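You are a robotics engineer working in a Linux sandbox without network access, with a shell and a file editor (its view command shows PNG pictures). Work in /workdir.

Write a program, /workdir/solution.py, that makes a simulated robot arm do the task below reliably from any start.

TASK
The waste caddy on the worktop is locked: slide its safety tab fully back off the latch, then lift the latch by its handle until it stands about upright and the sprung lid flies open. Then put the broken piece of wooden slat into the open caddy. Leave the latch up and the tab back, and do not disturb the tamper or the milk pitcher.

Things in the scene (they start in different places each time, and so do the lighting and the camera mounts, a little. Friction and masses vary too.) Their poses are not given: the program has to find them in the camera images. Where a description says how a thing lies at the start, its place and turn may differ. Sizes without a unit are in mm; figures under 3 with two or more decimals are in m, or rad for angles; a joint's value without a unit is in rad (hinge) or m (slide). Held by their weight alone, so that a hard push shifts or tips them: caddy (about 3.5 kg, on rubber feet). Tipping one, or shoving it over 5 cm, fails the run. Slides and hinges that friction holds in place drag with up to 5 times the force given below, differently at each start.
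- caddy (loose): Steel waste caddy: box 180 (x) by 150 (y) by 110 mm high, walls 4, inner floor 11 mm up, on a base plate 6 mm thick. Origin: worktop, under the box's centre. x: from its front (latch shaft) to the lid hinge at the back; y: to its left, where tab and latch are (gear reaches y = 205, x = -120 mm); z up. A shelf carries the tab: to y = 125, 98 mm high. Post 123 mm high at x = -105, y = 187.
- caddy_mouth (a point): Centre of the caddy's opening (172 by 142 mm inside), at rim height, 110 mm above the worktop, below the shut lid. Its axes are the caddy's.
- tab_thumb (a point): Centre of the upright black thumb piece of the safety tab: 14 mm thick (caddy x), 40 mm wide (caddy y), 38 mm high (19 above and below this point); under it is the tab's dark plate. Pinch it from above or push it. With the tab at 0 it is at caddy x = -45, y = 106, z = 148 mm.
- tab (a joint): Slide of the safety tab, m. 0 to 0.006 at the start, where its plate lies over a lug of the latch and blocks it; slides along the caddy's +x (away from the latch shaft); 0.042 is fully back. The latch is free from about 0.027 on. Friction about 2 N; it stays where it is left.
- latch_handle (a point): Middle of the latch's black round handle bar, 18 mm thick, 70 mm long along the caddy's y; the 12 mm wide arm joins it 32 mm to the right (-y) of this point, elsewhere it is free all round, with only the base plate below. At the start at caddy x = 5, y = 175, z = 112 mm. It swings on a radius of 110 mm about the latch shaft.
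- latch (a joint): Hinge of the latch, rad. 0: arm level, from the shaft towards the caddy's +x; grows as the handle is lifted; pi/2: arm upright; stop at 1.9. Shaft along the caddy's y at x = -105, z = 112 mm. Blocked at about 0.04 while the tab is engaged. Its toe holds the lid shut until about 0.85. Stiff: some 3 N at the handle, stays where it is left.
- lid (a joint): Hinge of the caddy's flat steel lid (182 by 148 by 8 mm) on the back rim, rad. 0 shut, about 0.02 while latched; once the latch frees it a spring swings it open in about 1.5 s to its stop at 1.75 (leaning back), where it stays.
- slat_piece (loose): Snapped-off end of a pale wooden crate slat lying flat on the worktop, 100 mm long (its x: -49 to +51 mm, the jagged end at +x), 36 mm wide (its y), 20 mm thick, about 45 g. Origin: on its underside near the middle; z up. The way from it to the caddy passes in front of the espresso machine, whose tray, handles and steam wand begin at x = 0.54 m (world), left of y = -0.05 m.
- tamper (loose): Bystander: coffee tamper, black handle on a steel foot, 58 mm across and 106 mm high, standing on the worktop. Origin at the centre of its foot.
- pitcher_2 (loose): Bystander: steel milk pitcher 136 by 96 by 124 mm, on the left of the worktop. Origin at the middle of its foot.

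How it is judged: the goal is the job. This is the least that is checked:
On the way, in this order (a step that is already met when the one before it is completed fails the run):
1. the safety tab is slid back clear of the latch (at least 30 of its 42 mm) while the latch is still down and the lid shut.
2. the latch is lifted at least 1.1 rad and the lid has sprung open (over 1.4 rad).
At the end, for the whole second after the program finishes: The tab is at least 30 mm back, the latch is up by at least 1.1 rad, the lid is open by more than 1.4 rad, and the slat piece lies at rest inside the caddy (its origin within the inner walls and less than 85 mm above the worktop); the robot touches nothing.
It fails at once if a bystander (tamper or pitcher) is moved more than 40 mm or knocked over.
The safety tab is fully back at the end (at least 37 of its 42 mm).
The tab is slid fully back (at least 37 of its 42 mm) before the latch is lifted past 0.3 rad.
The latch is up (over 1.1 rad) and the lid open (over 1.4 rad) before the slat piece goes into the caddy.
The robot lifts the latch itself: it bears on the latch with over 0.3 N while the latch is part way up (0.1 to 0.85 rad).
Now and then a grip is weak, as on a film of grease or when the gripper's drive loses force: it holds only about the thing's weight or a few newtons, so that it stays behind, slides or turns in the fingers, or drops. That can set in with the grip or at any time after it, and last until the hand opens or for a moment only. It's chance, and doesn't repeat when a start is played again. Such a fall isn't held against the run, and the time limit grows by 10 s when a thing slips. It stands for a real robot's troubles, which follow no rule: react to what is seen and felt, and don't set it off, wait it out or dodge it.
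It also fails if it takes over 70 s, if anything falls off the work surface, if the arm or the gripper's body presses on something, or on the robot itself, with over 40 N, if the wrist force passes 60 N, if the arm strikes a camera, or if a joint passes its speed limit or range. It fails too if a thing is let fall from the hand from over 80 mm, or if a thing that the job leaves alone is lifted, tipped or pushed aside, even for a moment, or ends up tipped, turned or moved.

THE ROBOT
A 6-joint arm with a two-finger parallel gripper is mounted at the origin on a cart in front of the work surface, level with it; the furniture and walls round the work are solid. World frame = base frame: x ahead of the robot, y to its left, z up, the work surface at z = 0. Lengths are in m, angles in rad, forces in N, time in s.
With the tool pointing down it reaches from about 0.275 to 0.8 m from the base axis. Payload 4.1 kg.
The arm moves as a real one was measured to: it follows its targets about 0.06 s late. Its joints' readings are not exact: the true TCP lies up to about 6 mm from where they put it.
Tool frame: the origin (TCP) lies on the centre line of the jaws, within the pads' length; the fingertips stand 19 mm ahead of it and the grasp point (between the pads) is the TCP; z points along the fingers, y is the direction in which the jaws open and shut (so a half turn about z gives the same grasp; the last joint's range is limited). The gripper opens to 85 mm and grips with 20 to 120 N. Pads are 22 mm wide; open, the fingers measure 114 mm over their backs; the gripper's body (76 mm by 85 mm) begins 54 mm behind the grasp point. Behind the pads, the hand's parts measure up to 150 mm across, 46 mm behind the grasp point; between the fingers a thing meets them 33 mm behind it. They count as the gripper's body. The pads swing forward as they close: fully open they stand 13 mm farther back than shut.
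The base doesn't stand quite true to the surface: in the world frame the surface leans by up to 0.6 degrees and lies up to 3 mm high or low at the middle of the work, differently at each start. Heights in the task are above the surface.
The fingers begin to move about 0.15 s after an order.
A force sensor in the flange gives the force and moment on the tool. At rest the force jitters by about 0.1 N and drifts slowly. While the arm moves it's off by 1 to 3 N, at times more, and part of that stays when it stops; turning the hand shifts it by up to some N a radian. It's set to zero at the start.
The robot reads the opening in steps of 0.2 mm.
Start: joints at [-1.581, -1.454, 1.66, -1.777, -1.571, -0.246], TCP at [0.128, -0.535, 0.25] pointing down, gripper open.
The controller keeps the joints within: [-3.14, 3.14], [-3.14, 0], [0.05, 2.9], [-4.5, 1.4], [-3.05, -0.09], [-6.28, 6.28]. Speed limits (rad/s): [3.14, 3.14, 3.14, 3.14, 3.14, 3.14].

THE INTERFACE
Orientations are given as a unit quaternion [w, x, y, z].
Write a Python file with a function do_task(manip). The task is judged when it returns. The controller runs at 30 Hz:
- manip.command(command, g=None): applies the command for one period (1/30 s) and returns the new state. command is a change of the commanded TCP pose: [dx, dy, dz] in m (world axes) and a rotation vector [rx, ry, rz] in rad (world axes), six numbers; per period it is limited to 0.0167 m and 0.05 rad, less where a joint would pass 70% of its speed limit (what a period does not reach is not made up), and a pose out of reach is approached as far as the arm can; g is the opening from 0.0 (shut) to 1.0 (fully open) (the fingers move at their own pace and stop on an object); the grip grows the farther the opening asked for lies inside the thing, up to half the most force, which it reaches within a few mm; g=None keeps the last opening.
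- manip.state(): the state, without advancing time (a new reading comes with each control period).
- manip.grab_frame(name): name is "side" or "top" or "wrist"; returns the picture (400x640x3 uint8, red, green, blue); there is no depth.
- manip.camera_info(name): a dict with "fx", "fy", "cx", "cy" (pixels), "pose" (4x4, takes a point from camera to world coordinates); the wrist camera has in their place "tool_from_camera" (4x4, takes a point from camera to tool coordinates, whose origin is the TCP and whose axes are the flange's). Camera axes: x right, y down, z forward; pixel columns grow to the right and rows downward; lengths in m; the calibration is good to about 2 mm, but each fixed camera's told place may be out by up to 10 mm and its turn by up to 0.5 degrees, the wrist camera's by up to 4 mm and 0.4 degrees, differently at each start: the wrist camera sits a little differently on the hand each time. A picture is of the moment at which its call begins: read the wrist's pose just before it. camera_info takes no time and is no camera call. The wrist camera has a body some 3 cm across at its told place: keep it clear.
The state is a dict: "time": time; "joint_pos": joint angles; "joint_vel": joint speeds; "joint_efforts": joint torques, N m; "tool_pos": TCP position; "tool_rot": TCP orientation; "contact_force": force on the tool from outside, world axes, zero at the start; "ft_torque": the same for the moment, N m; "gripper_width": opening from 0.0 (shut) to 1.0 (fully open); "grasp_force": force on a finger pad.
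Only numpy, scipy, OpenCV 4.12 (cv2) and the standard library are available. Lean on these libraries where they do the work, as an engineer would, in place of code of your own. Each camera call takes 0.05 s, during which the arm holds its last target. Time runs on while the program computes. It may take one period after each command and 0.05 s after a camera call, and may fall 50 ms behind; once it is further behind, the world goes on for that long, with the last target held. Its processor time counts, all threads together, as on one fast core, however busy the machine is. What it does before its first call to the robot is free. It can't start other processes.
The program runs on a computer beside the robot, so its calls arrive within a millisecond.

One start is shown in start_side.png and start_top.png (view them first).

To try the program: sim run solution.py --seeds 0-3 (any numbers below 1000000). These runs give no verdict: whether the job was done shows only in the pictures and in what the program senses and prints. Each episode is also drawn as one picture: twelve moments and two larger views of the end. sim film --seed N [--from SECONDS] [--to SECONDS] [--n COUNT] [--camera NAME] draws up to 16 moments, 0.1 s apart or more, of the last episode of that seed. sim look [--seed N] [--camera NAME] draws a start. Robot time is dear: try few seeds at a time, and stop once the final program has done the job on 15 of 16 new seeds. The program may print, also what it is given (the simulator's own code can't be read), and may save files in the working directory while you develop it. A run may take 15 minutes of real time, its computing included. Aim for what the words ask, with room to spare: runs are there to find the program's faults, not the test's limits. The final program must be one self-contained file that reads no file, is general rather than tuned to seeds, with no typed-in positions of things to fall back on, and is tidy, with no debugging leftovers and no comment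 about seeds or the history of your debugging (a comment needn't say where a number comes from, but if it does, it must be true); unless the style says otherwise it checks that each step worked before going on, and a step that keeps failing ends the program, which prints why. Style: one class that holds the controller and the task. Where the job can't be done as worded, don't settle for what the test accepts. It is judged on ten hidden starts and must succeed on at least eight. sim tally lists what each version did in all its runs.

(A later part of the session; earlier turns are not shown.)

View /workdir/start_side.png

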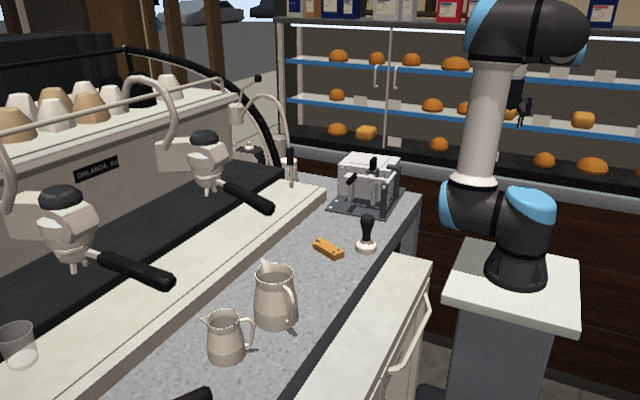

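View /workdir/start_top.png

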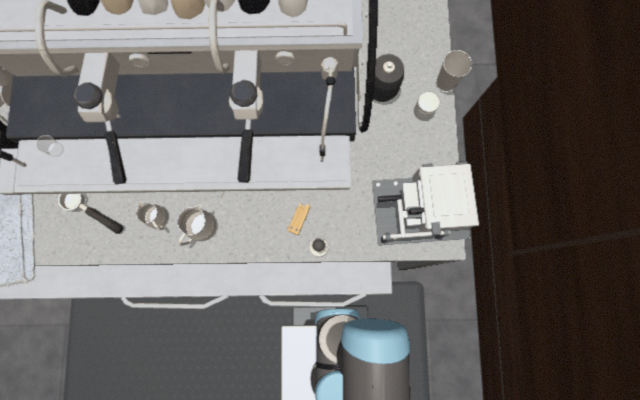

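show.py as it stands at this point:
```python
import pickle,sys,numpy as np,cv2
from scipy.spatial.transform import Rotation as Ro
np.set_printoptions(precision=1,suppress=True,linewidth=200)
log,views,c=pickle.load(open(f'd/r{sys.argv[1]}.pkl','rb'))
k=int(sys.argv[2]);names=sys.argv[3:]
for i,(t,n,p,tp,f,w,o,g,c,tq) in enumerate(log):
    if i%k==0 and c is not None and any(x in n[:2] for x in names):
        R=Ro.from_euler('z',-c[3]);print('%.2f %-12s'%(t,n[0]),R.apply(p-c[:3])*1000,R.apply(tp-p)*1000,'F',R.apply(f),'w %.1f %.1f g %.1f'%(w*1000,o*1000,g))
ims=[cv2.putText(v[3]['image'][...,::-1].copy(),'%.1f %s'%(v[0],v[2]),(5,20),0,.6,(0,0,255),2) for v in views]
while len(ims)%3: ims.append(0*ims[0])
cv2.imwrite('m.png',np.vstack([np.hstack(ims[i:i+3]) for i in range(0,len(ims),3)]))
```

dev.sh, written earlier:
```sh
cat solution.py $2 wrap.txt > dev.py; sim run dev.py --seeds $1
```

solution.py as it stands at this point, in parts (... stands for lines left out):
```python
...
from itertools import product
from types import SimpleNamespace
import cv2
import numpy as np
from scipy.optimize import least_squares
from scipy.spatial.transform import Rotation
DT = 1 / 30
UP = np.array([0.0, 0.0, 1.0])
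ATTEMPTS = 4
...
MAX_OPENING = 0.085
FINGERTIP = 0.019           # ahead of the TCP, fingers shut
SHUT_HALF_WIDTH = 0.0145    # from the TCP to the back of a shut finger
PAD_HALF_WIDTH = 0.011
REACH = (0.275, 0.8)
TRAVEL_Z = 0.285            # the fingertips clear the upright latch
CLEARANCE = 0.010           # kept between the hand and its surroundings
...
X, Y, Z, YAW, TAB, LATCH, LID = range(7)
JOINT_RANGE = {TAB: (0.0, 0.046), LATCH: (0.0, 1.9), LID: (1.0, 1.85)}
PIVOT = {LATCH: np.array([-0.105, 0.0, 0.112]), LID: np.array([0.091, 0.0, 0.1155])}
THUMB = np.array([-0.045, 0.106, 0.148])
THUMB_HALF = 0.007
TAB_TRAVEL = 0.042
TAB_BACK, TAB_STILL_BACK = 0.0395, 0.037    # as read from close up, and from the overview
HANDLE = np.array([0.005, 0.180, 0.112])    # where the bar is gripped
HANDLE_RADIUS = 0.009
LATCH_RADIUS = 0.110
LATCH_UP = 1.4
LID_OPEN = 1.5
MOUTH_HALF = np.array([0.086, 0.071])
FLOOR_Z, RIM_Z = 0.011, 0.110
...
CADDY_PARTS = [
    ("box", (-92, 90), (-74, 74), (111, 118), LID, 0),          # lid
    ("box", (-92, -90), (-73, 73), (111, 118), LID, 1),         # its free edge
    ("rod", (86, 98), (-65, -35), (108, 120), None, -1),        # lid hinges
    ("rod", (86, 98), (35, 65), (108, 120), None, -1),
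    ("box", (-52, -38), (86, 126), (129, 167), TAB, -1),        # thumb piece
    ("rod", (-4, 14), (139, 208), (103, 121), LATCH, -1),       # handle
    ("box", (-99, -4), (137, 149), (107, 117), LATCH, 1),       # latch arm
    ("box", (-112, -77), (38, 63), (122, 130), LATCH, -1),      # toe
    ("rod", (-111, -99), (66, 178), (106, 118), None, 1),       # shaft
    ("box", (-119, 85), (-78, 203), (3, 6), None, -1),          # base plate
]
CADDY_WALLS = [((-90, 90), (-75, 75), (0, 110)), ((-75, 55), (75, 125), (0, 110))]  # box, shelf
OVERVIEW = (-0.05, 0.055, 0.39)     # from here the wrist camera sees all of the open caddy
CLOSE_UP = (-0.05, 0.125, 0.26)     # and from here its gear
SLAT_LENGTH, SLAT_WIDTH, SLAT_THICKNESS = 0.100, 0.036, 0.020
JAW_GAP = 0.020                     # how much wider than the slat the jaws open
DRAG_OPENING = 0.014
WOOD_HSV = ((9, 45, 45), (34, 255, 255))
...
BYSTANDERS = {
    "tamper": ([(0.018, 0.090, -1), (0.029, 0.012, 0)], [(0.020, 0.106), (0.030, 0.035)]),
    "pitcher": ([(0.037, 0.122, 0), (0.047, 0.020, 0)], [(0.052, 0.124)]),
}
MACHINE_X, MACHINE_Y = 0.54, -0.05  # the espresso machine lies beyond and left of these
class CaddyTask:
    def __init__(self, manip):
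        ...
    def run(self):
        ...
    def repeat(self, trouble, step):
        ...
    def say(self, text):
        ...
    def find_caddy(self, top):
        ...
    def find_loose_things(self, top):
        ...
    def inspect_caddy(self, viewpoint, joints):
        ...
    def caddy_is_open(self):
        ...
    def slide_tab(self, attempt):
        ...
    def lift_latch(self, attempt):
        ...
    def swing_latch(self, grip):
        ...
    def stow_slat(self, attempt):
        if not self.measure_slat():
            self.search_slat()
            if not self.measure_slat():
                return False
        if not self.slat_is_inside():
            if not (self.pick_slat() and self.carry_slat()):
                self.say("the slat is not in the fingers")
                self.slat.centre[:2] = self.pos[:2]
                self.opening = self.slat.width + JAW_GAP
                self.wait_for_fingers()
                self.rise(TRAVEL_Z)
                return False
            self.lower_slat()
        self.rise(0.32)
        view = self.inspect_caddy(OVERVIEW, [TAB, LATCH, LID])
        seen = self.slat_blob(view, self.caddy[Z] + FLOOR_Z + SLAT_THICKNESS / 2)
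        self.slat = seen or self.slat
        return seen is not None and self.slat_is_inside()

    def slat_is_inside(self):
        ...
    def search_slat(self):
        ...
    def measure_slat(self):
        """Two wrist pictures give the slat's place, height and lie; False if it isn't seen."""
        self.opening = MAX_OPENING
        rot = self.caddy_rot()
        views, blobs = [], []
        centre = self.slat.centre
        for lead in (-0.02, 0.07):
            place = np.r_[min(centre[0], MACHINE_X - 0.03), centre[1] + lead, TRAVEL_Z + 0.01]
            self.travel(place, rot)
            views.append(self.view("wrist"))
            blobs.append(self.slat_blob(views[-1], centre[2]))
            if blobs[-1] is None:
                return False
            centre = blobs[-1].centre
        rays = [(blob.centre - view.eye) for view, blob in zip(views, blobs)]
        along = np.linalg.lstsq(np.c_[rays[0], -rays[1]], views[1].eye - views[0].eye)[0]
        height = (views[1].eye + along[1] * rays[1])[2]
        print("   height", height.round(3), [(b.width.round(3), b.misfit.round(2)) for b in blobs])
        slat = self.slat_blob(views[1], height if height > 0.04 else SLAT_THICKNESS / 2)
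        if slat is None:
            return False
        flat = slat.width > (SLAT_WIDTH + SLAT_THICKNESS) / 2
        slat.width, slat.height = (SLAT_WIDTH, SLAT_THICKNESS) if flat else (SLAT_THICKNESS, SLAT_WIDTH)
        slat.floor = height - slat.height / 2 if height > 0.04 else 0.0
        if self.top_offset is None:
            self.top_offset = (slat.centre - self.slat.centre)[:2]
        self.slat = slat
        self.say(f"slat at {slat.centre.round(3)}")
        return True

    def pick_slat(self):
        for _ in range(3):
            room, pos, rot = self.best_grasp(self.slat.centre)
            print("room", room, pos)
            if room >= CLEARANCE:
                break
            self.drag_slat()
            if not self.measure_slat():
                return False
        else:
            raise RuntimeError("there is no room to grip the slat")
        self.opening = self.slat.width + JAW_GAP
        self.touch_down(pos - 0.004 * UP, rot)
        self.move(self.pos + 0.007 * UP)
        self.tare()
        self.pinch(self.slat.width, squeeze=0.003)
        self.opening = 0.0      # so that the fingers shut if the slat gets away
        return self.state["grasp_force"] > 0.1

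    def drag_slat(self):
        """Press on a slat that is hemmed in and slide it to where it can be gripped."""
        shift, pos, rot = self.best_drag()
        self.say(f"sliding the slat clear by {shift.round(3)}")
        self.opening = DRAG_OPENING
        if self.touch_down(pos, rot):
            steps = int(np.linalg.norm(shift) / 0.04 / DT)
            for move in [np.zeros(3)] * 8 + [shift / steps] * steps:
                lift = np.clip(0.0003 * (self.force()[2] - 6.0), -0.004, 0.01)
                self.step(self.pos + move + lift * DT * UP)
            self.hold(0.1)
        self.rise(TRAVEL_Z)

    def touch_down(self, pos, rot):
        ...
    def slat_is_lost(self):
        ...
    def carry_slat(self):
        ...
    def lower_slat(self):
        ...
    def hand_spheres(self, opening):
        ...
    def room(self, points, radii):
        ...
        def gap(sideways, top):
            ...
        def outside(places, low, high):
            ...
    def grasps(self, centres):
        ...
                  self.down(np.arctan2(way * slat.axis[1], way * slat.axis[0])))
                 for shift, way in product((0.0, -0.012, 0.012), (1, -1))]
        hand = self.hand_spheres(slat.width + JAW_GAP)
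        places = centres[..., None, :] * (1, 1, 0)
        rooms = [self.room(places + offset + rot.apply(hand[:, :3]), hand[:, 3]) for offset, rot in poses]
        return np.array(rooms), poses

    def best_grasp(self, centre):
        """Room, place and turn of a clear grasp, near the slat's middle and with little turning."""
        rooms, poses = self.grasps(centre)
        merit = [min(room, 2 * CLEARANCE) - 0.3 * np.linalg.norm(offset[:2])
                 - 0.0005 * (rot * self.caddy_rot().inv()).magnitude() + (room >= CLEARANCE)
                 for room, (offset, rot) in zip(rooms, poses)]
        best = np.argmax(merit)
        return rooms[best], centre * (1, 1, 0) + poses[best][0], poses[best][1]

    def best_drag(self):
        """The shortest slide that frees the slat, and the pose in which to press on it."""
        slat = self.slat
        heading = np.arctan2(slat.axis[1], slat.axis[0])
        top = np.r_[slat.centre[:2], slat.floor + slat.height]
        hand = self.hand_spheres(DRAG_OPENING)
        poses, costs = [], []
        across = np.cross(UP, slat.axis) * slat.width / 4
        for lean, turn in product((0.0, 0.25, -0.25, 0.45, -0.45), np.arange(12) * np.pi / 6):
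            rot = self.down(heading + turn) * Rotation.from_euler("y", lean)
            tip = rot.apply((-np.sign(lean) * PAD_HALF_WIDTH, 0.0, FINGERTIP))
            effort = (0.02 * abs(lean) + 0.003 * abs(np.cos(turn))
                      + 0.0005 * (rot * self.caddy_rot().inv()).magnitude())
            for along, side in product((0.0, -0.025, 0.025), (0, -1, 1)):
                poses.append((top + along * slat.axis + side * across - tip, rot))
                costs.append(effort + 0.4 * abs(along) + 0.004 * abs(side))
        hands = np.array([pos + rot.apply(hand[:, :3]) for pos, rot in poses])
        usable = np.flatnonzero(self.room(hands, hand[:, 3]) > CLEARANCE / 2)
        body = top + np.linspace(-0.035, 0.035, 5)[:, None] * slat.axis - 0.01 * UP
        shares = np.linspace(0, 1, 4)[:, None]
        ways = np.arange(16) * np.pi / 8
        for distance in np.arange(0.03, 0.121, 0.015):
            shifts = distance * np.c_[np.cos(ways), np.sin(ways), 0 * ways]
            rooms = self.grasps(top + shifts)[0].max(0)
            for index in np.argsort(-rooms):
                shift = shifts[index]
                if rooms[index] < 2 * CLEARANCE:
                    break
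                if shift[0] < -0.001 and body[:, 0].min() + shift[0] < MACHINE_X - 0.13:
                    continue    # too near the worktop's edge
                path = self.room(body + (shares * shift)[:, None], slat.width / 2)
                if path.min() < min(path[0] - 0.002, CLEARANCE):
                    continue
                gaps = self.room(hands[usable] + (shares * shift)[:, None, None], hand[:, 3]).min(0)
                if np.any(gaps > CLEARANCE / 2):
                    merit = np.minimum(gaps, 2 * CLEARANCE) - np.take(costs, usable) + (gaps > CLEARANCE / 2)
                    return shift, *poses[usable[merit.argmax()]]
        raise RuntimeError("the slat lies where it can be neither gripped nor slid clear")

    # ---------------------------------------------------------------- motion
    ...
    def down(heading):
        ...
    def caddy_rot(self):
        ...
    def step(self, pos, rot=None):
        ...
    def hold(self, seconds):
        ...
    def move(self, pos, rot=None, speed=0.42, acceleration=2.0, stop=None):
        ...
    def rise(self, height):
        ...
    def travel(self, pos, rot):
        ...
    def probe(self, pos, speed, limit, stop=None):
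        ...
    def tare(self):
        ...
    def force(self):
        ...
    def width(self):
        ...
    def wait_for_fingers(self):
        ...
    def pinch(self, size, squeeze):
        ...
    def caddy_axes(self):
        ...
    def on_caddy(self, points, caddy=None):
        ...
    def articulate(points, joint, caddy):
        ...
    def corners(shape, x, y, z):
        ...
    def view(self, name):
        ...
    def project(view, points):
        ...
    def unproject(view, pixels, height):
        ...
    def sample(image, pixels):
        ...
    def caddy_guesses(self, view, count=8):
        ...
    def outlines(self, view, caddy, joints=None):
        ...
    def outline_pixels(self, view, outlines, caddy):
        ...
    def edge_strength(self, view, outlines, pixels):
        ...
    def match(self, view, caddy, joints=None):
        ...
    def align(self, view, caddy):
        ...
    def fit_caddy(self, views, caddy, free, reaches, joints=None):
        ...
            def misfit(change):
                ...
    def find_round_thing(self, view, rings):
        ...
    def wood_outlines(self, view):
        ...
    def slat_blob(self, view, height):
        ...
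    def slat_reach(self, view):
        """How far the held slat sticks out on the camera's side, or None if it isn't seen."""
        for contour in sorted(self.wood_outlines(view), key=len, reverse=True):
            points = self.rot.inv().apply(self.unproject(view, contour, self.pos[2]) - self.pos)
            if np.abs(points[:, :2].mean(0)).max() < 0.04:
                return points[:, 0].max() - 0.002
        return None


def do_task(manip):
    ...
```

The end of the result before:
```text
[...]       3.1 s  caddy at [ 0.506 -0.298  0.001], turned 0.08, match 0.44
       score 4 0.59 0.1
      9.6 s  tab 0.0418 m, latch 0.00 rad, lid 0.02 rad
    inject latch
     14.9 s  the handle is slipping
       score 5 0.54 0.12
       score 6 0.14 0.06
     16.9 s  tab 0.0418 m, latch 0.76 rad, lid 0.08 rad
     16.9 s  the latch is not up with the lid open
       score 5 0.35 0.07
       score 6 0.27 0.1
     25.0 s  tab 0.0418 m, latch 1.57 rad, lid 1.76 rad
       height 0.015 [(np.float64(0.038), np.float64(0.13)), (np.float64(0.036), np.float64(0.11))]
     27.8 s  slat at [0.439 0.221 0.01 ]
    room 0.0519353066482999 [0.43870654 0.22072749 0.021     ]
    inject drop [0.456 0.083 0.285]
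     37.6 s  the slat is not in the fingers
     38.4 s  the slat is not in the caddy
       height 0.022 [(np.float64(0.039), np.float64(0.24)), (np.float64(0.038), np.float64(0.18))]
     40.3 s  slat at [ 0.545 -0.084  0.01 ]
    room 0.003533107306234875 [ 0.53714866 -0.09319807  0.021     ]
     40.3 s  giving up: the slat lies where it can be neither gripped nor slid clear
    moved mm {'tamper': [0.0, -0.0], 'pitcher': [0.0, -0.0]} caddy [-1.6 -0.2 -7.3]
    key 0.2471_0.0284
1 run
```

```bash
cd /workdir; python3 show.py 0.2471_0.0284 100 x; sim film --seed 207 --from 37 --to 38.5 --n 12 --camera top
```

View /workdir/m.png

```text
picture: /workdir/pics/part_1_207.png
```

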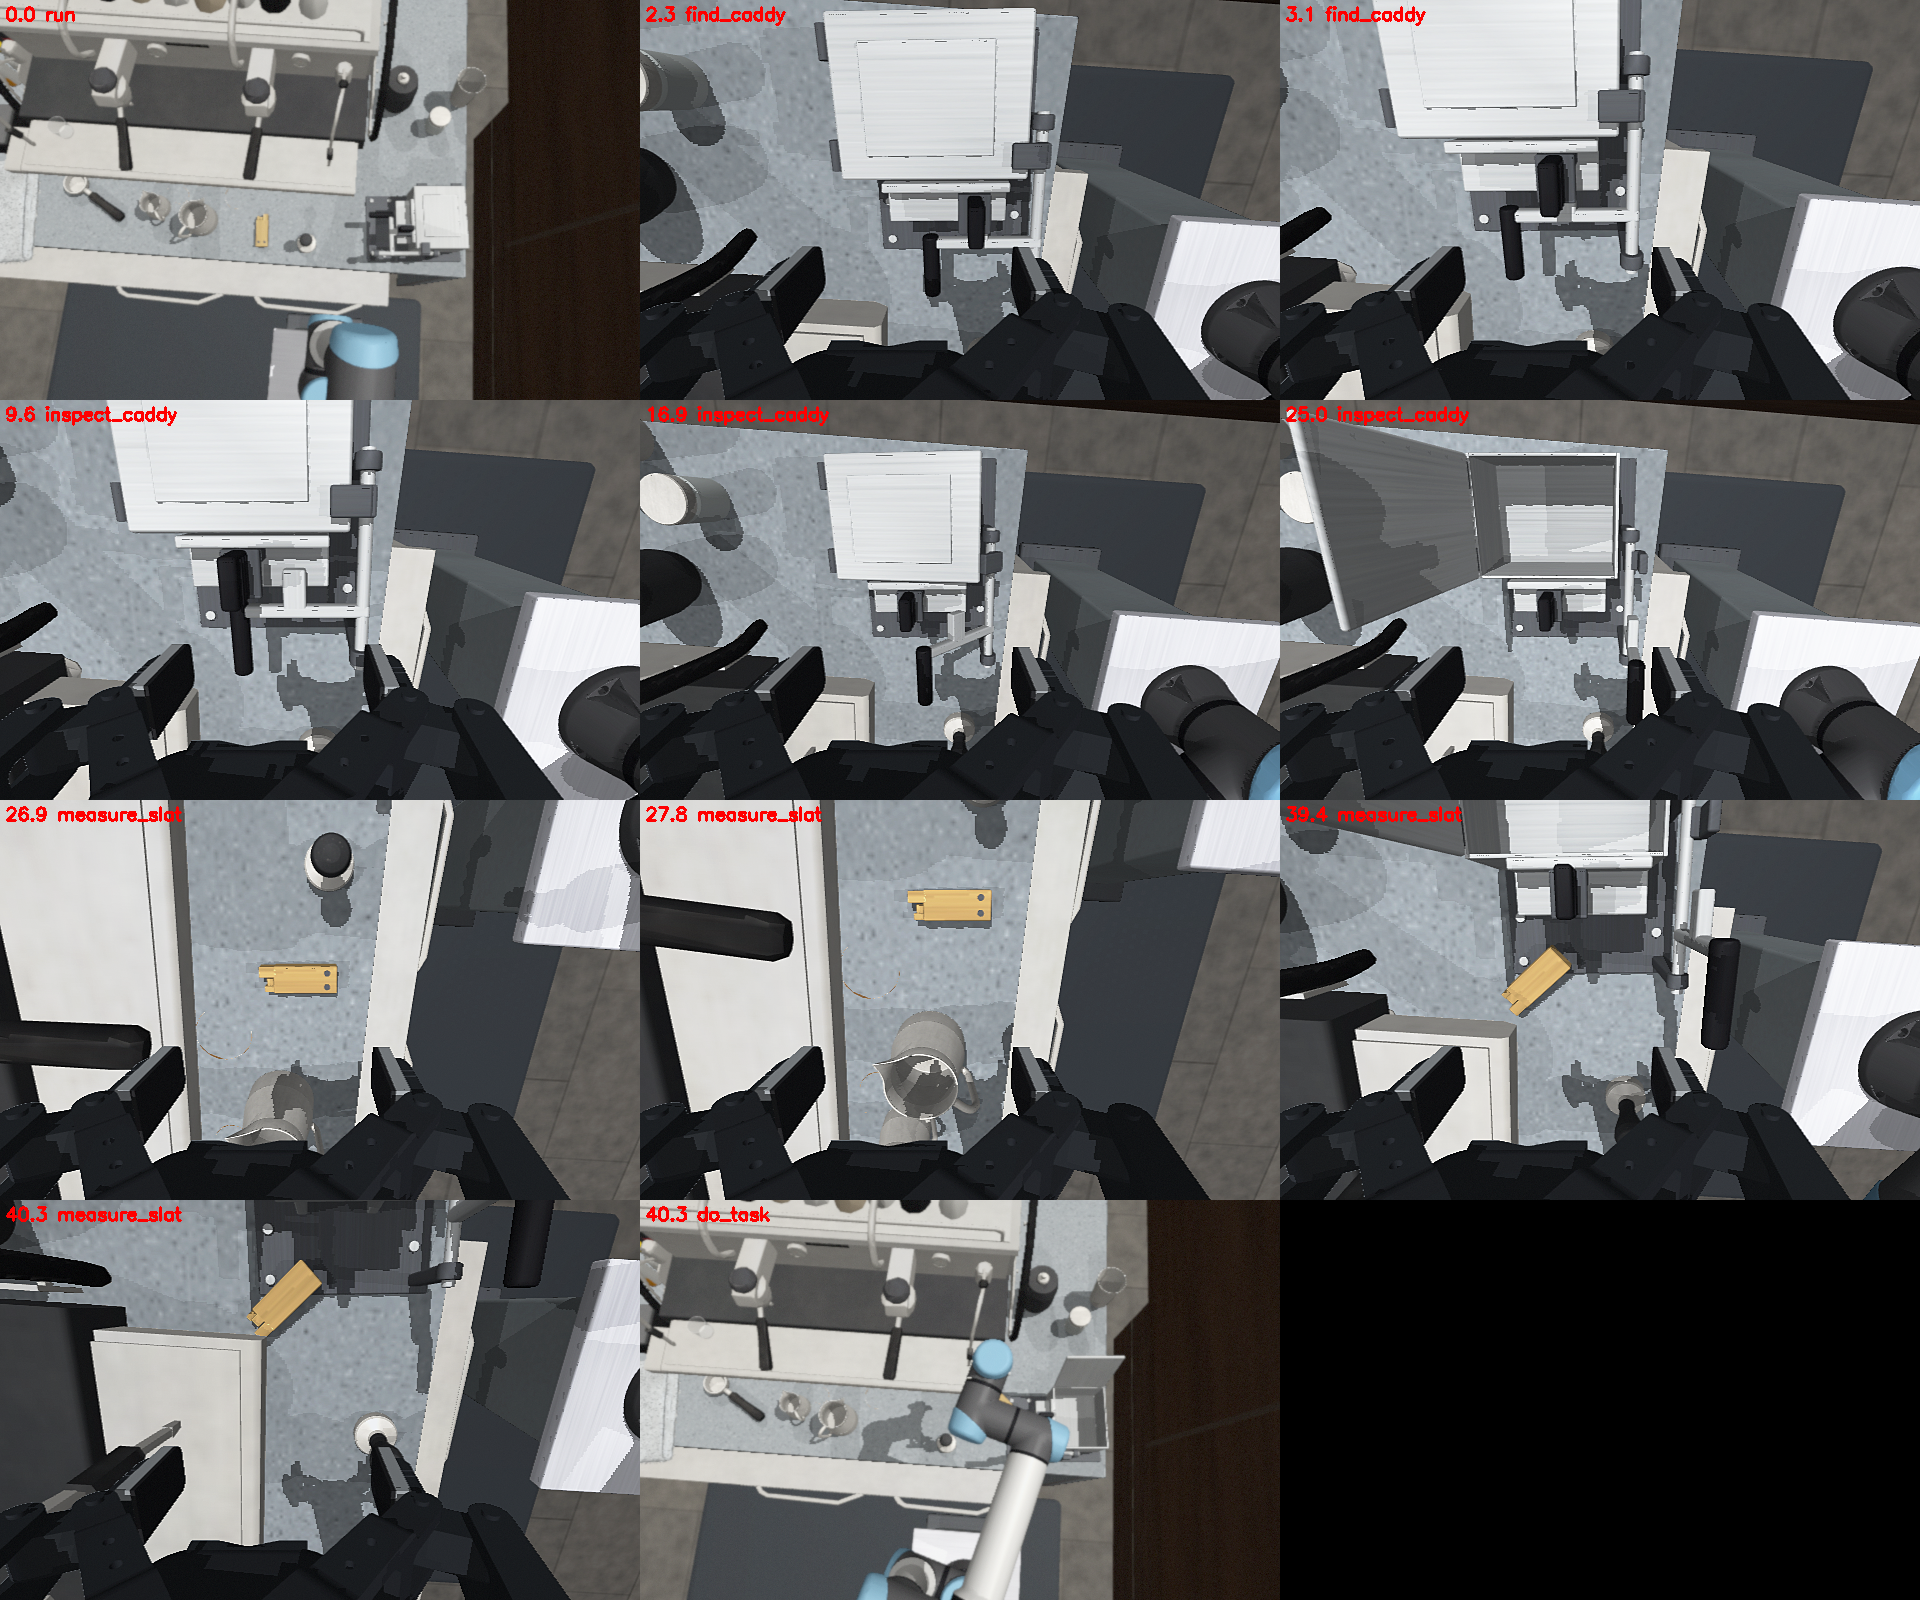

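```bash
cd /workdir; cat edh.py - > ed6.py <<'E'
between("    def pick_slat","        self.opening = self.slat.width + JAW_GAP\n        self.touch",'''    def pick_slat(self):
        """Grip the slat across its width, sliding it clear first if need be; True if held."""
        room, pos, rot = self.best_grasp()
        for _ in range(2):
            if room >= CLEARANCE:
                break
            drag = self.best_drag(2 * CLEARANCE) or self.best_drag(1.2 * CLEARANCE)
            if drag is None:
                break
            self.drag_slat(*drag)
            if not self.measure_slat():
                return False
            room, pos, rot = self.best_grasp()
        if room < CLEARANCE / 4:
            raise RuntimeError("the slat lies where it can be neither gripped nor slid clear")
''')
rep('''    def drag_slat(self):
''','''    def drag_slat(self, shift, pos, rot):
''')
rep("        shift, pos, rot = self.best_drag()\n","")
rep('''        raise RuntimeError("the slat lies where it can be neither gripped nor slid clear")

    # ---''','''        return None

    # ---''')
rep('''    def best_drag(self):
        """The shortest slide that frees the slat, and the pose in which to press on it."""''','''    def best_drag(self, wanted):
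        """The shortest slide that gives a grasp the wanted room, and the pose to press in."""''')
rep("if rooms[index] < 2 * CLEARANCE:","if rooms[index] < wanted:")
rep("def best_grasp(self, centre):","def best_grasp(self):")
rep("        rooms, poses = self.grasps(centre)\n","        centre = self.slat.centre\n        rooms, poses = self.grasps(centre)\n")
rep("0.121, 0.015","0.151, 0.015")
import re
s=re.sub(r' *print\("(   score|   height|reach)".*\n','',s)
open('solution.py','w').write(s)
E
python3 ed6.py; sh dev.sh 207 fb.txt | grep -v drawn
(cat f1.txt; echo "LZ=.21;DROP=lambda s,p:p[2]>.28 and p[1]<-0.02") > fc.txt; sh dev.sh 203 fc.txt | grep -v drawn; cat solution.py
```

```text
seed 207: ran (71.71 s, 1.46 s of it while the program computed)
  peaks (forces smoothed over 0.04 s; joint_speed as a share of its limit): {'wrist_N': 20.99, 'joint_speed': 0.57}
  printed:
      3.1 s  caddy at [ 0.506 -0.298  0.001], turned 0.08, match 0.44
      9.6 s  tab 0.0418 m, latch 0.00 rad, lid 0.02 rad
    inject latch
     14.9 s  the handle is slipping
     16.9 s  tab 0.0418 m, latch 0.76 rad, lid 0.08 rad
     16.9 s  the latch is not up with the lid open
     25.0 s  tab 0.0418 m, latch 1.57 rad, lid 1.76 rad
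     27.8 s  slat at [0.439 0.221 0.01 ]
    inject drop [0.456 0.083 0.285]
     37.6 s  the slat is not in the fingers
     38.5 s  the slat is not in the caddy
     40.4 s  slat at [ 0.466 -0.024  0.01 ]
     40.4 s  sliding the slat clear by [-0.028  0.011  0.   ]
     51.1 s  slat at [ 0.439 -0.013  0.01 ]
     70.1 s  tab 0.0431 m, latch 1.57 rad, lid 1.76 rad
     70.1 s  done
    moved mm {'tamper': [0.0, 1.0], 'pitcher': [3.0, 1.0]} caddy [-2.   0.5 -6.2]
    key 0.2471_0.0284
1 run
seed 203: ran (52.41 s, 1.38 s of it while the program computed)
  peaks (forces smoothed over 0.04 s; joint_speed as a share of its limit): {'wrist_N': 19.39, 'joint_speed': 0.55}
  printed:
      3.2 s  caddy at [ 0.502 -0.275 -0.002], turned -0.01, match 0.38
     10.2 s  tab 0.0413 m, latch 0.00 rad, lid 0.02 rad
    inject latch
     16.3 s  the handle is slipping
     18.2 s  tab 0.0413 m, latch 1.48 rad, lid 1.74 rad
     20.6 s  slat at [0.449 0.124 0.01 ]
    inject drop [ 0.468 -0.024  0.284]
     29.8 s  the slat is not in the fingers
     30.7 s  the slat is not in the caddy
     35.9 s  slat at [0.455 0.112 0.01 ]
     50.8 s  tab 0.0425 m, latch 1.17 rad, lid 1.75 rad
     50.8 s  giving up: the tab, the latch or the lid has moved again
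    moved mm {'tamper': [-3.0, 0.0], 'pitcher': [0.0, 0.0]} caddy [-1.9  0.1 -1.5]
    key 0.2378_0.0632
1 run
"""Unlock the waste caddy, lift its latch and put the broken slat into it.

The top camera finds the things roughly; the wrist camera measures them and
checks each step; the wrist force ends or steers every move that makes contact.
Units are m, rad, N and s, except for the caddy's shapes, which are in mm.
"""
from itertools import product
from types import SimpleNamespace

import cv2
import numpy as np
from scipy.optimize import least_squares
from scipy.spatial.transform import Rotation

DT = 1 / 30
UP = np.array([0.0, 0.0, 1.0])
ATTEMPTS = 4

# The robot
MAX_OPENING = 0.085
FINGERTIP = 0.019           # ahead of the TCP, fingers shut
SHUT_HALF_WIDTH = 0.0145    # from the TCP to the back of a shut finger
PAD_HALF_WIDTH = 0.011
REACH = (0.275, 0.8)
TRAVEL_Z = 0.285            # the fingertips clear the upright latch
CLEARANCE = 0.010           # kept between the hand and its surroundings

# The caddy's state is a vector: its place, its turn and its three joints.
X, Y, Z, YAW, TAB, LATCH, LID = range(7)
JOINT_RANGE = {TAB: (0.0, 0.046), LATCH: (0.0, 1.9), LID: (1.0, 1.85)}
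PIVOT = {LATCH: np.array([-0.105, 0.0, 0.112]), LID: np.array([0.091, 0.0, 0.1155])}
THUMB = np.array([-0.045, 0.106, 0.148])
THUMB_HALF = 0.007
TAB_TRAVEL = 0.042
TAB_BACK, TAB_STILL_BACK = 0.0395, 0.037    # as read from close up, and from the overview
HANDLE = np.array([0.005, 0.180, 0.112])    # where the bar is gripped
HANDLE_RADIUS = 0.009
LATCH_RADIUS = 0.110
LATCH_UP = 1.4
LID_OPEN = 1.5
MOUTH_HALF = np.array([0.086, 0.071])
FLOOR_Z, RIM_Z = 0.011, 0.110

# Parts seen in pictures: shape, x, y and z range, joint, shade against the
# surroundings (-1 darker, +1 lighter, 0 either). Rods lie along y.
CADDY_PARTS = [
    ("box", (-92, 90), (-74, 74), (111, 118), LID, 0),          # lid
    ("box", (-92, -90), (-73, 73), (111, 118), LID, 1),         # its free edge
    ("rod", (86, 98), (-65, -35), (108, 120), None, -1),        # lid hinges
    ("rod", (86, 98), (35, 65), (108, 120), None, -1),
    ("box", (-52, -38), (86, 126), (129, 167), TAB, -1),        # thumb piece
    ("rod", (-4, 14), (139, 208), (103, 121), LATCH, -1),       # handle
    ("box", (-99, -4), (137, 149), (107, 117), LATCH, 1),       # latch arm
    ("box", (-112, -77), (38, 63), (122, 130), LATCH, -1),      # toe
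    ("rod", (-111, -99), (66, 178), (106, 118), None, 1),       # shaft
    ("box", (-119, 85), (-78, 203), (3, 6), None, -1),          # base plate
]

CADDY_WALLS = [((-90, 90), (-75, 75), (0, 110)), ((-75, 55), (75, 125), (0, 110))]  # box, shelf
OVERVIEW = (-0.05, 0.055, 0.39)     # from here the wrist camera sees all of the open caddy
CLOSE_UP = (-0.05, 0.125, 0.26)     # and from here its gear

SLAT_LENGTH, SLAT_WIDTH, SLAT_THICKNESS = 0.100, 0.036, 0.020
JAW_GAP = 0.020                     # how much wider than the slat the jaws open
DRAG_OPENING = 0.014
WOOD_HSV = ((9, 45, 45), (34, 255, 255))

# Bystanders: the rings (radius, height, shade) they are found by, and the
# cylinders (radius, height) the hand keeps out of.
BYSTANDERS = {
    "tamper": ([(0.018, 0.090, -1), (0.029, 0.012, 0)], [(0.020, 0.106), (0.030, 0.035)]),
    "pitcher": ([(0.037, 0.122, 0), (0.047, 0.020, 0)], [(0.052, 0.124)]),
}
MACHINE_X, MACHINE_Y = 0.54, -0.05  # the espresso machine lies beyond and left of these


class CaddyTask:
    def __init__(self, manip):
        self.manip = manip
        self.state = manip.state()
        self.pos = np.array(self.state["tool_pos"])     # commanded pose
        self.rot = Rotation.from_quat(self.state["tool_rot"], scalar_first=True)
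        self.opening = MAX_OPENING
        self.force_zero = np.zeros(3)
        self.caddy = None
        self.slat = None        # where it was last seen or felt
        self.bystanders = {}
        self.top_offset = None  # what the top camera's places are out by

    # ------------------------------------------------------------------ task

    def run(self):
        top = self.view("top")
        self.find_caddy(top)
        self.find_loose_things(top)
        self.repeat("the tab is not fully back", self.slide_tab)
        self.repeat("the latch is not up with the lid open", self.lift_latch)
        self.repeat("the slat is not in the caddy", self.stow_slat)
        if self.caddy[TAB] < TAB_STILL_BACK or not self.caddy_is_open():
            raise RuntimeError("the tab, the latch or the lid has moved again")

    def repeat(self, trouble, step):
        for attempt in range(ATTEMPTS):
            if step(attempt):
                return
            self.say(trouble)
        raise RuntimeError(f"{trouble} after {ATTEMPTS} attempts")

    def say(self, text):
        print(f"{self.state['time']:5.1f} s  {text}")

    def find_caddy(self, top):
        fits = [self.fit_caddy([top], guess, [X, Y, YAW], (4, 2))
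                for guess in self.caddy_guesses(top)]
        self.caddy = max(fits, key=lambda fit: self.match(top, fit))
        views = []
        for point in ((0.0, 0.08, 0.30), CLOSE_UP):
            self.travel(self.on_caddy(point), self.caddy_rot())
            views.append(self.view("wrist"))
        self.caddy = self.align(views[0], self.caddy)
        self.caddy = self.fit_caddy(views, self.caddy, [X, Y, Z, YAW, TAB], (6, 4, 2))
        quality = self.match(views[0], self.caddy)
        self.say(f"caddy at {self.caddy[:3].round(3)}, turned {self.caddy[YAW]:.2f}, match {quality:.2f}")
        if quality < 0.2:
            raise RuntimeError("the caddy was not found")

    def find_loose_things(self, top):
        self.slat = self.slat_blob(top, SLAT_THICKNESS / 2)
        if self.slat is None:
            raise RuntimeError("the slat was not found")
        for name, (rings, _) in BYSTANDERS.items():
            self.bystanders[name] = self.find_round_thing(top, rings)

    def inspect_caddy(self, viewpoint, joints):
        """Look down on the caddy and read the given joints; returns the view."""
        self.opening = MAX_OPENING
        self.travel(self.on_caddy(viewpoint), self.caddy_rot())
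        view = self.view("wrist")
        caddy = self.fit_caddy([view], self.caddy, [X, Y, YAW], (5, 3), joints=[None])
        for joint in joints:
            trials = np.tile(caddy, (90, 1))
            trials[:, joint] = np.linspace(*JOINT_RANGE[joint], len(trials))
            scores = [self.match(view, trial, [joint]) for trial in trials]
            caddy = trials[np.argmax(scores)]
            if joint == LID and max(scores) < 0.15:
                caddy[LID] = 0.0
        self.caddy = self.fit_caddy([view], caddy, [X, Y, YAW, *joints], (3, 2))
        self.say("tab {:.4f} m, latch {:.2f} rad, lid {:.2f} rad".format(*self.caddy[TAB:]))
        return view

    def caddy_is_open(self):
        return self.caddy[LATCH] > LATCH_UP and self.caddy[LID] > LID_OPEN

    def slide_tab(self, attempt):
        """Push the thumb piece with shut fingers until the end stop is felt."""
        back = self.caddy_axes()[:, X]
        touch = self.on_caddy(THUMB + (-THUMB_HALF - SHUT_HALF_WIDTH, 0, FINGERTIP - 0.005))
        start = touch + (self.caddy[TAB] - 0.012) * back
        self.opening = 0.0
        self.move(start + 0.05 * UP, self.caddy_rot())
        self.wait_for_fingers()
        if self.probe(start, speed=0.08, limit=6.0):
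            self.tare()
            drag = [0.0]
            limit = 15.0
            while (slid := (self.pos - touch) @ back) < TAB_TRAVEL + 0.012:
                push = -self.force() @ back
                if slid < TAB_TRAVEL - 0.008:
                    drag.append(push)
                    speed = 0.03
                else:
                    limit = min(limit, np.median(drag[-5:]) + 3.5 + 4 * attempt)
                    speed = 0.008
                if push > limit:
                    break
                self.step(self.pos + speed * DT * back)
            self.move(self.pos - 0.008 * back)
        self.move(self.pos + 0.05 * UP)
        self.inspect_caddy(CLOSE_UP, [TAB])
        return self.caddy[TAB] >= TAB_BACK

    def lift_latch(self, attempt):
        """Pinch the handle from above and swing it upright."""
        bar = self.on_caddy(self.articulate(HANDLE, LATCH, self.caddy)) - 0.008 * UP
        self.opening = 0.052
        self.move(bar + 0.06 * UP, self.caddy_rot())
        if self.probe(bar, speed=0.07, limit=6.0):
            self.tare()
            if self.pinch(2 * HANDLE_RADIUS, squeeze=0.0016):
                self.swing_latch(grip=24.0 + 12.0 * attempt)
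            self.opening = 0.052
            self.wait_for_fingers()
        self.rise(0.32)
        self.inspect_caddy(OVERVIEW, [LATCH, LID])
        return self.caddy_is_open()

    def swing_latch(self, grip):
        """Lead the handle round its shaft, yielding to forces across the arc.

        The bar turns between the pads, and their friction adds to the pull on
        the caddy, so the grip is eased as lifting turns into pushing.
        """
        back, side, _ = self.caddy_axes().T
        angle, rate = self.caddy[LATCH], 0.0
        while angle < np.pi / 2:
            outward = np.cos(angle) * back + np.sin(angle) * UP
            along = np.cos(angle) * UP - np.sin(angle) * back
            force, felt = self.force(), self.state["grasp_force"]
            if felt < 2.0 or force @ outward > 12.0:
                self.say("the handle is slipping")
                return
            if np.linalg.norm(force) > 27.0:
                self.say("the latch resists too much")
                return
            wanted = grip * (0.5 + 0.5 * np.cos(angle))
            self.opening += np.clip(8e-5 * (felt - wanted), -0.001, 0.002) * DT
            rate = min(rate + 0.8 * DT, 0.5, 0.12 + 1.5 * (np.pi / 2 - angle))
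            across = np.array([force @ outward, force @ side])
            across -= np.clip(across, -1.5, 1.5)
            velocity = LATCH_RADIUS * rate * along + 0.0008 * across @ [outward, side]
            velocity += 0.7 * HANDLE_RADIUS * rate * UP     # the bar rolls down a pad
            self.step(self.pos + velocity * DT)
            angle += rate * DT
        self.hold(0.15)

    def stow_slat(self, attempt):
        if not self.measure_slat():
            self.search_slat()
            if not self.measure_slat():
                return False
        if not self.slat_is_inside():
            if not (self.pick_slat() and self.carry_slat()):
                self.say("the slat is not in the fingers")
                self.slat.centre[:2] = self.pos[:2]
                self.opening = self.slat.width + JAW_GAP
                self.wait_for_fingers()
                self.rise(TRAVEL_Z)
                return False
            self.lower_slat()
        self.rise(0.32)
        view = self.inspect_caddy(OVERVIEW, [TAB, LATCH, LID])
        seen = self.slat_blob(view, self.caddy[Z] + FLOOR_Z + SLAT_THICKNESS / 2)
        self.slat = seen or self.slat
        return seen is not None and self.slat_is_inside()

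    def slat_is_inside(self):
        offset = (self.slat.centre - self.caddy[:3]) @ self.caddy_axes()
        return bool(np.all(np.abs(offset[:2]) < MOUTH_HALF) and offset[2] < 0.07)

    def search_slat(self):
        """Take the arm out of the top camera's way and look for the slat with it."""
        self.rise(0.34)
        self.travel(self.on_caddy((-0.15, -0.15, 0.34)), self.caddy_rot())
        seen = self.slat_blob(self.view("top"), SLAT_THICKNESS / 2)
        if seen is None:
            raise RuntimeError("the slat is nowhere to be seen")
        self.slat = seen

    def measure_slat(self):
        """Two wrist pictures give the slat's place, height and lie; False if it isn't seen."""
        self.opening = MAX_OPENING
        rot = self.caddy_rot()
        views, blobs = [], []
        centre = self.slat.centre
        for lead in (-0.02, 0.07):
            place = np.r_[min(centre[0], MACHINE_X - 0.03), centre[1] + lead, TRAVEL_Z + 0.01]
            self.travel(place, rot)
            views.append(self.view("wrist"))
            blobs.append(self.slat_blob(views[-1], centre[2]))
            if blobs[-1] is None:
                return False
            centre = blobs[-1].centre
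        rays = [(blob.centre - view.eye) for view, blob in zip(views, blobs)]
        along = np.linalg.lstsq(np.c_[rays[0], -rays[1]], views[1].eye - views[0].eye)[0]
        height = (views[1].eye + along[1] * rays[1])[2]
        slat = self.slat_blob(views[1], height if height > 0.04 else SLAT_THICKNESS / 2)
        if slat is None:
            return False
        flat = slat.width > (SLAT_WIDTH + SLAT_THICKNESS) / 2
        slat.width, slat.height = (SLAT_WIDTH, SLAT_THICKNESS) if flat else (SLAT_THICKNESS, SLAT_WIDTH)
        slat.floor = height - slat.height / 2 if height > 0.04 else 0.0
        if self.top_offset is None:
            self.top_offset = (slat.centre - self.slat.centre)[:2]
        self.slat = slat
        self.say(f"slat at {slat.centre.round(3)}")
        return True

    def pick_slat(self):
        """Grip the slat across its width, sliding it clear first if need be; True if held."""
        room, pos, rot = self.best_grasp()
< truncated lines 331-499 >
..."The tool pointing down, its camera on the side given by the heading."""
        return Rotation.from_euler("xz", [np.pi, heading])

    def caddy_rot(self):
        """Jaws along the caddy's x, camera to the caddy's right."""
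        return self.down(self.caddy[YAW] - np.pi / 2)

    def step(self, pos, rot=None):
        rot = self.rot if rot is None else rot
        change = np.r_[pos - self.pos, (rot * self.rot.inv()).as_rotvec()]
        self.state = self.manip.command(change, min(self.opening / MAX_OPENING, 1.0))
        self.pos, self.rot = np.array(pos), rot

    def hold(self, seconds):
        for _ in range(round(seconds / DT)):
            self.step(self.pos)

    def move(self, pos, rot=None, speed=0.42, acceleration=2.0, stop=None):
        """A smooth straight move; False if stop() ended it early."""
        start, start_rot = self.pos, self.rot
        turn = np.zeros(3) if rot is None else (rot * start_rot.inv()).as_rotvec()
        distance = np.linalg.norm(pos - start)
        wrist_turn = np.linalg.norm(turn) + distance / 0.45     # the wrist undoes the base's swing
        seconds = max(1.5 * distance / speed, np.sqrt(6 * distance / acceleration),
                      1.5 * np.linalg.norm(turn) / 1.4, 1.5 * wrist_turn / 1.9, 0.2)
        for u in np.linspace(0, 1, int(np.ceil(seconds / DT)) + 1)[1:]:
            share = u * u * (3 - 2 * u)
            self.step(start + share * (pos - start), Rotation.from_rotvec(share * turn) * start_rot)
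            if stop and stop():
                return False
        return True

    def rise(self, height):
        self.move(np.r_[self.pos[:2], max(self.pos[2], height)])

    def travel(self, pos, rot):
        """Move through free space and come to rest."""
        self.move(pos, rot)
        self.hold(0.25)
        if np.linalg.norm(self.state["tool_pos"] - self.pos) > 0.005:
            raise RuntimeError(f"the arm cannot reach {self.pos.round(3)}")

    def probe(self, pos, speed, limit, stop=None):
        """Move at a steady speed; False if a force over the limit, or stop(), ended it early."""
        self.tare()
        start = self.pos
        distance = np.linalg.norm(pos - start)
        direction = (pos - start) / distance
        for gone in np.linspace(0, distance, int(np.ceil(distance / speed / DT)) + 1)[1:]:
            self.step(start + gone * direction)
            force = self.force()
            if -force @ direction > limit or np.linalg.norm(force) > 2 * limit or (stop and stop()):
                self.step(np.array(self.state["tool_pos"]))
                return False
        return True

    def tare(self):
        self.hold(0.2)
        self.force_zero = np.array(self.state["contact_force"])

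    def force(self):
        return self.state["contact_force"] - self.force_zero

    def width(self):
        return self.state["gripper_width"] * MAX_OPENING

    def wait_for_fingers(self):
        self.hold(0.25)
        for _ in range(45):
            before = self.width()
            self.hold(2 * DT)
            if abs(self.width() - before) < 0.0003:
                return

    def pinch(self, size, squeeze):
        """Close on a thing, letting it centre the jaws; True if it is held."""
        jaws = self.rot.apply([0.0, 1.0, 0.0])
        for _ in range(round(1.4 / DT)):
            speed = 0.08 if self.opening > size + 0.012 else 0.025
            self.opening = max(self.opening - speed * DT, size - squeeze)
            push = self.force() @ jaws
            self.step(self.pos + 0.0012 * (push - np.clip(push, -1.0, 1.0)) * DT * jaws)
        return self.state["grasp_force"] > 3.0

    # ------------------------------------------------------- caddy geometry

    def caddy_axes(self):
        return Rotation.from_rotvec(self.caddy[YAW] * UP).as_matrix()

    def on_caddy(self, points, caddy=None):
        """From the caddy's frame to the world."""
        caddy = self.caddy if caddy is None else caddy
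        return Rotation.from_rotvec(caddy[YAW] * UP).apply(points) + caddy[:3]

    @staticmethod
    def articulate(points, joint, caddy):
        """Where the points of a part are in the caddy's frame, given its joint."""
        if joint is None:
            return points
        if joint == TAB:
            return points + (caddy[TAB], 0.0, 0.0)
        angle = caddy[LID] if joint == LID else -caddy[LATCH]
        return Rotation.from_rotvec([0.0, angle, 0.0]).apply(points - PIVOT[joint]) + PIVOT[joint]

    @staticmethod
    def corners(shape, x, y, z):
        if shape == "box":
            return np.array(list(product(x, y, z))) / 1000
        ring = np.exp(2j * np.pi * np.arange(16) / 16) * (x[1] - x[0]) / 2
        ring += np.mean(x) + 1j * np.mean(z)
        return np.array([(p.real, end, p.imag) for p in ring for end in y]) / 1000

    # ---------------------------------------------------------------- vision

    def view(self, name):
        """A picture with its camera's pose and its log-brightness gradient."""
        info = self.manip.camera_info(name)
        if name == "wrist":
            state = self.manip.state()
            tool = np.eye(4)
            tool[:3, :3] = Rotation.from_quat(state["tool_rot"], scalar_first=True).as_matrix()
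            tool[:3, 3] = state["tool_pos"]
            pose = tool @ info["tool_from_camera"]
        else:
            pose = np.array(info["pose"])
        image = self.manip.grab_frame(name)
        light = np.log(cv2.cvtColor(image, cv2.COLOR_RGB2GRAY).astype(np.float32) + 10)
        smooth = cv2.GaussianBlur(light, (0, 0), 0.8)
        gradient = np.dstack([cv2.Sobel(smooth, -1, 1, 0), cv2.Sobel(smooth, -1, 0, 1)]) / 3
        return SimpleNamespace(image=image, light=light, gradient=gradient,
                               eye=pose[:3, 3], axes=pose[:3, :3],
                               focal=np.array([info["fx"], info["fy"]]),
                               centre=np.array([info["cx"], info["cy"]]))

    @staticmethod
    def project(view, points):
        local = (points - view.eye) @ view.axes
        return local[..., :2] / np.maximum(local[..., 2:], 0.01) * view.focal + view.centre

    @staticmethod
    def unproject(view, pixels, height):
        rays = np.c_[(pixels - view.centre) / view.focal, np.ones(len(pixels))] @ view.axes.T
        return view.eye + rays * (height - view.eye[2]) / rays[:, 2:]

    @staticmethod
    def sample(image, pixels):
        return cv2.remap(image, pixels.astype(np.float32), None, cv2.INTER_LINEAR,
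                         borderMode=cv2.BORDER_CONSTANT)

    def caddy_guesses(self, view, count=8):
        """Likely caddy states, by matching its light and dark gear over the workspace."""
        cell, half, height = 0.004, 48, PIVOT[LATCH][2]
        xs, ys = np.arange(0.0, 1.0, cell), np.arange(-0.9, 0.9, cell)
        grid = np.stack(np.meshgrid(xs, ys, [height], indexing="ij"), -1)[:, :, 0]
        detail = np.clip(view.light - cv2.GaussianBlur(view.light, (0, 0), 4), -0.4, 0.4)
        plan = self.sample(detail, self.project(view, grid))
        middle = np.array([0.0, 0.06, 0.0])
        found = []
        for yaw in np.arange(-np.pi, np.pi, 0.06):
            turn = Rotation.from_rotvec(yaw * UP)
            template = np.zeros((2 * half + 1, 2 * half + 1), np.float32)
            for _, x, y, z, joint, shade in CADDY_PARTS:
                if shade and z[0] > 100 and joint != LID:
                    points = turn.apply(self.corners("box", x, y, z) - middle)
                    pixels = np.round(points[:, 1::-1] / cell + half).astype(np.int32)
                    cv2.fillConvexPoly(template, cv2.convexHull(pixels), shade)
            _, score, _, (j, i) = cv2.minMaxLoc(cv2.matchTemplate(plan, template, cv2.TM_CCORR))
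            origin = np.array([xs[i + half], ys[j + half], 0.0]) - turn.apply(middle)
            found.append((score, np.r_[origin, yaw, 0.003, 0.0, 0.02]))
        found.sort(key=lambda entry: -entry[0])
        return [guess for _, guess in found[:count]]

    def outlines(self, view, caddy, joints=None):
        """Per part: points on its silhouette, their outward normals in the picture, joint, shade."""
        result = []
        for shape, x, y, z, joint, shade in CADDY_PARTS:
            if joints is not None and joint not in joints:
                continue
            corners = self.corners(shape, x, y, z)
            pixels = self.project(view, self.on_caddy(self.articulate(corners, joint, caddy), caddy))
            hull = cv2.convexHull(pixels.astype(np.float32), returnPoints=False)[:, 0]
            hull = np.r_[hull, hull[0]]
            lengths = np.linalg.norm(np.diff(corners[hull], axis=0), axis=1)
            marks = np.r_[0.0, np.cumsum(lengths)]
            spots = np.arange(0.001, marks[-1], 0.003 if joint in (TAB, LATCH) else 0.006)
            points = np.column_stack([np.interp(spots, marks, c) for c in corners[hull].T])
            edges = np.diff(pixels[hull], axis=0)[np.searchsorted(marks, spots) - 1]
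            normals = edges[:, ::-1] * (1, -1) / np.linalg.norm(edges, axis=1, keepdims=True)
            result.append((points, normals, joint, shade))
        return result

    def outline_pixels(self, view, outlines, caddy):
        points = np.vstack([self.articulate(points, joint, caddy) for points, _, joint, _ in outlines])
        return self.project(view, self.on_caddy(points, caddy))

    def edge_strength(self, view, outlines, pixels):
        """0 to 1 for each of the pixels (trials, points, 2): is the expected edge there?"""
        normals = np.vstack([part[1] for part in outlines])
        shades = np.concatenate([np.full(len(part[0]), part[3]) for part in outlines])
        gradient = self.sample(view.gradient, pixels)
        across = (gradient * normals).sum(-1)
        along = np.abs((gradient * normals[:, ::-1] * (1, -1)).sum(-1))
        strength = np.maximum(np.where(shades, -shades * across, np.abs(across)) - along, 0)
        return strength / (strength + 0.2)

    def match(self, view, caddy, joints=None):
        outlines = self.outlines(view, caddy, joints)
        pixels = self.outline_pixels(view, outlines, caddy)
        return self.edge_strength(view, outlines, pixels[None]).mean()

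    def align(self, view, caddy):
        """The best match among small shifts and turns of the caddy."""
        outlines = self.outlines(view, caddy)
        shifts = np.arange(-0.03, 0.031, 0.002)
        trials = np.tile(caddy, (len(shifts) ** 2 * 5, 1))
        trials[:, [X, Y, YAW]] += list(product(shifts, shifts, np.linspace(-0.04, 0.04, 5)))
        pixels = np.array([self.outline_pixels(view, outlines, trial) for trial in trials])
        return trials[self.edge_strength(view, outlines, pixels).mean(1).argmax()]

    def fit_caddy(self, views, caddy, free, reaches, joints=None):
        """Pull the outlines onto the edges found within each reach (pixels) in turn."""
        unit = np.diag([0.001, 0.001, 0.001, 0.01, 0.001, 0.01, 0.01])[free]
        for reach in reaches:
            offsets = np.arange(-reach, reach + 0.1, 0.25)
            targets = []
            for view in views:
                outlines = self.outlines(view, caddy, joints)
                normals = np.vstack([part[1] for part in outlines])
                pixels = self.outline_pixels(view, outlines, caddy)
                strength = self.edge_strength(view, outlines, pixels + offsets[:, None, None] * normals)
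                edges = pixels + offsets[strength.argmax(0), None] * normals
                targets.append((view, outlines, edges, normals * strength.max(0)[:, None]))

            def misfit(change):
                trial = caddy + change @ unit
                return np.concatenate(
                    [((self.outline_pixels(view, outlines, trial) - edges) * weights).sum(1)
                     for view, outlines, edges, weights in targets] + [0.1 * change])

            fit = least_squares(misfit, np.zeros(len(free)), loss="cauchy", f_scale=reach / 5, max_nfev=8)
            caddy = caddy + fit.x @ unit
        return caddy

    def find_round_thing(self, view, rings):
        """Where in front of the machine, left of the caddy, a stack of rings fits best."""
        gear = self.on_caddy((0.0, 0.21, 0.0))[1]
        places = np.array(list(product(np.arange(REACH[0], MACHINE_X, 0.003),
                                       np.arange(gear, 0.6, 0.003), [0.0])))
        angles = np.arange(24) * np.pi / 12
        circle = np.c_[np.cos(angles), np.sin(angles), 0 * angles]
        normals = (circle @ view.axes)[:, :2]
        outlines = [(radius * circle + height * UP, normals, None, shade) for radius, height, shade in rings]
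        pixels = self.project(view, places[:, None] + np.vstack([ring[0] for ring in outlines]))
        scores = self.edge_strength(view, outlines, pixels).mean(1)
        return places[scores.argmax(), :2]

    def wood_outlines(self, view):
        mask = cv2.inRange(cv2.cvtColor(view.image, cv2.COLOR_RGB2HSV), *WOOD_HSV)
        mask = cv2.morphologyEx(mask, cv2.MORPH_OPEN, np.ones((3, 3), np.uint8))
        contours, _ = cv2.findContours(mask, cv2.RETR_EXTERNAL, cv2.CHAIN_APPROX_NONE)
        return [contour[:, 0] for contour in contours if len(contour) > 12]

    def slat_blob(self, view, height):
        """The wood-coloured patch in the work area that is most like the slat, or None."""
        blobs = []
        for contour in self.wood_outlines(view):
            points = (1000 * self.unproject(view, contour, height)[:, :2]).astype(np.float32)
            centre, sides, degrees = cv2.minAreaRect(points)
            angle = np.radians(degrees if sides[0] > sides[1] else degrees + 90)
            width, length = np.sort(sides) / 1000
            centre = np.r_[np.array(centre) / 1000, height]
            hollow = 1 - cv2.contourArea(points) / max(np.prod(sides), 1)
            misfit = abs(np.log(length / SLAT_LENGTH)) + abs(width / SLAT_WIDTH - 1) + hollow
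            if (misfit < 1.5 and centre[1] > self.caddy[Y] - 0.1
                    and REACH[0] < np.linalg.norm(centre[:2]) < REACH[1]):
                blobs.append(SimpleNamespace(centre=centre, width=width, misfit=misfit,
                                             axis=np.array([np.cos(angle), np.sin(angle), 0.0])))
        return min(blobs, key=lambda blob: blob.misfit, default=None)

    def slat_reach(self, view):
        """How far the held slat sticks out on the camera's side, or None if it isn't seen."""
        for contour in sorted(self.wood_outlines(view), key=len, reverse=True):
            points = self.rot.inv().apply(self.unproject(view, contour, self.pos[2]) - self.pos)
            if np.abs(points[:, :2].mean(0)).max() < 0.04:
                return points[:, 0].max() - 0.002
        return None


def do_task(manip):
    task = CaddyTask(manip)
    try:
        task.run()
        task.say("done")
    except RuntimeError as error:
        task.say(f"giving up: {error}")
```

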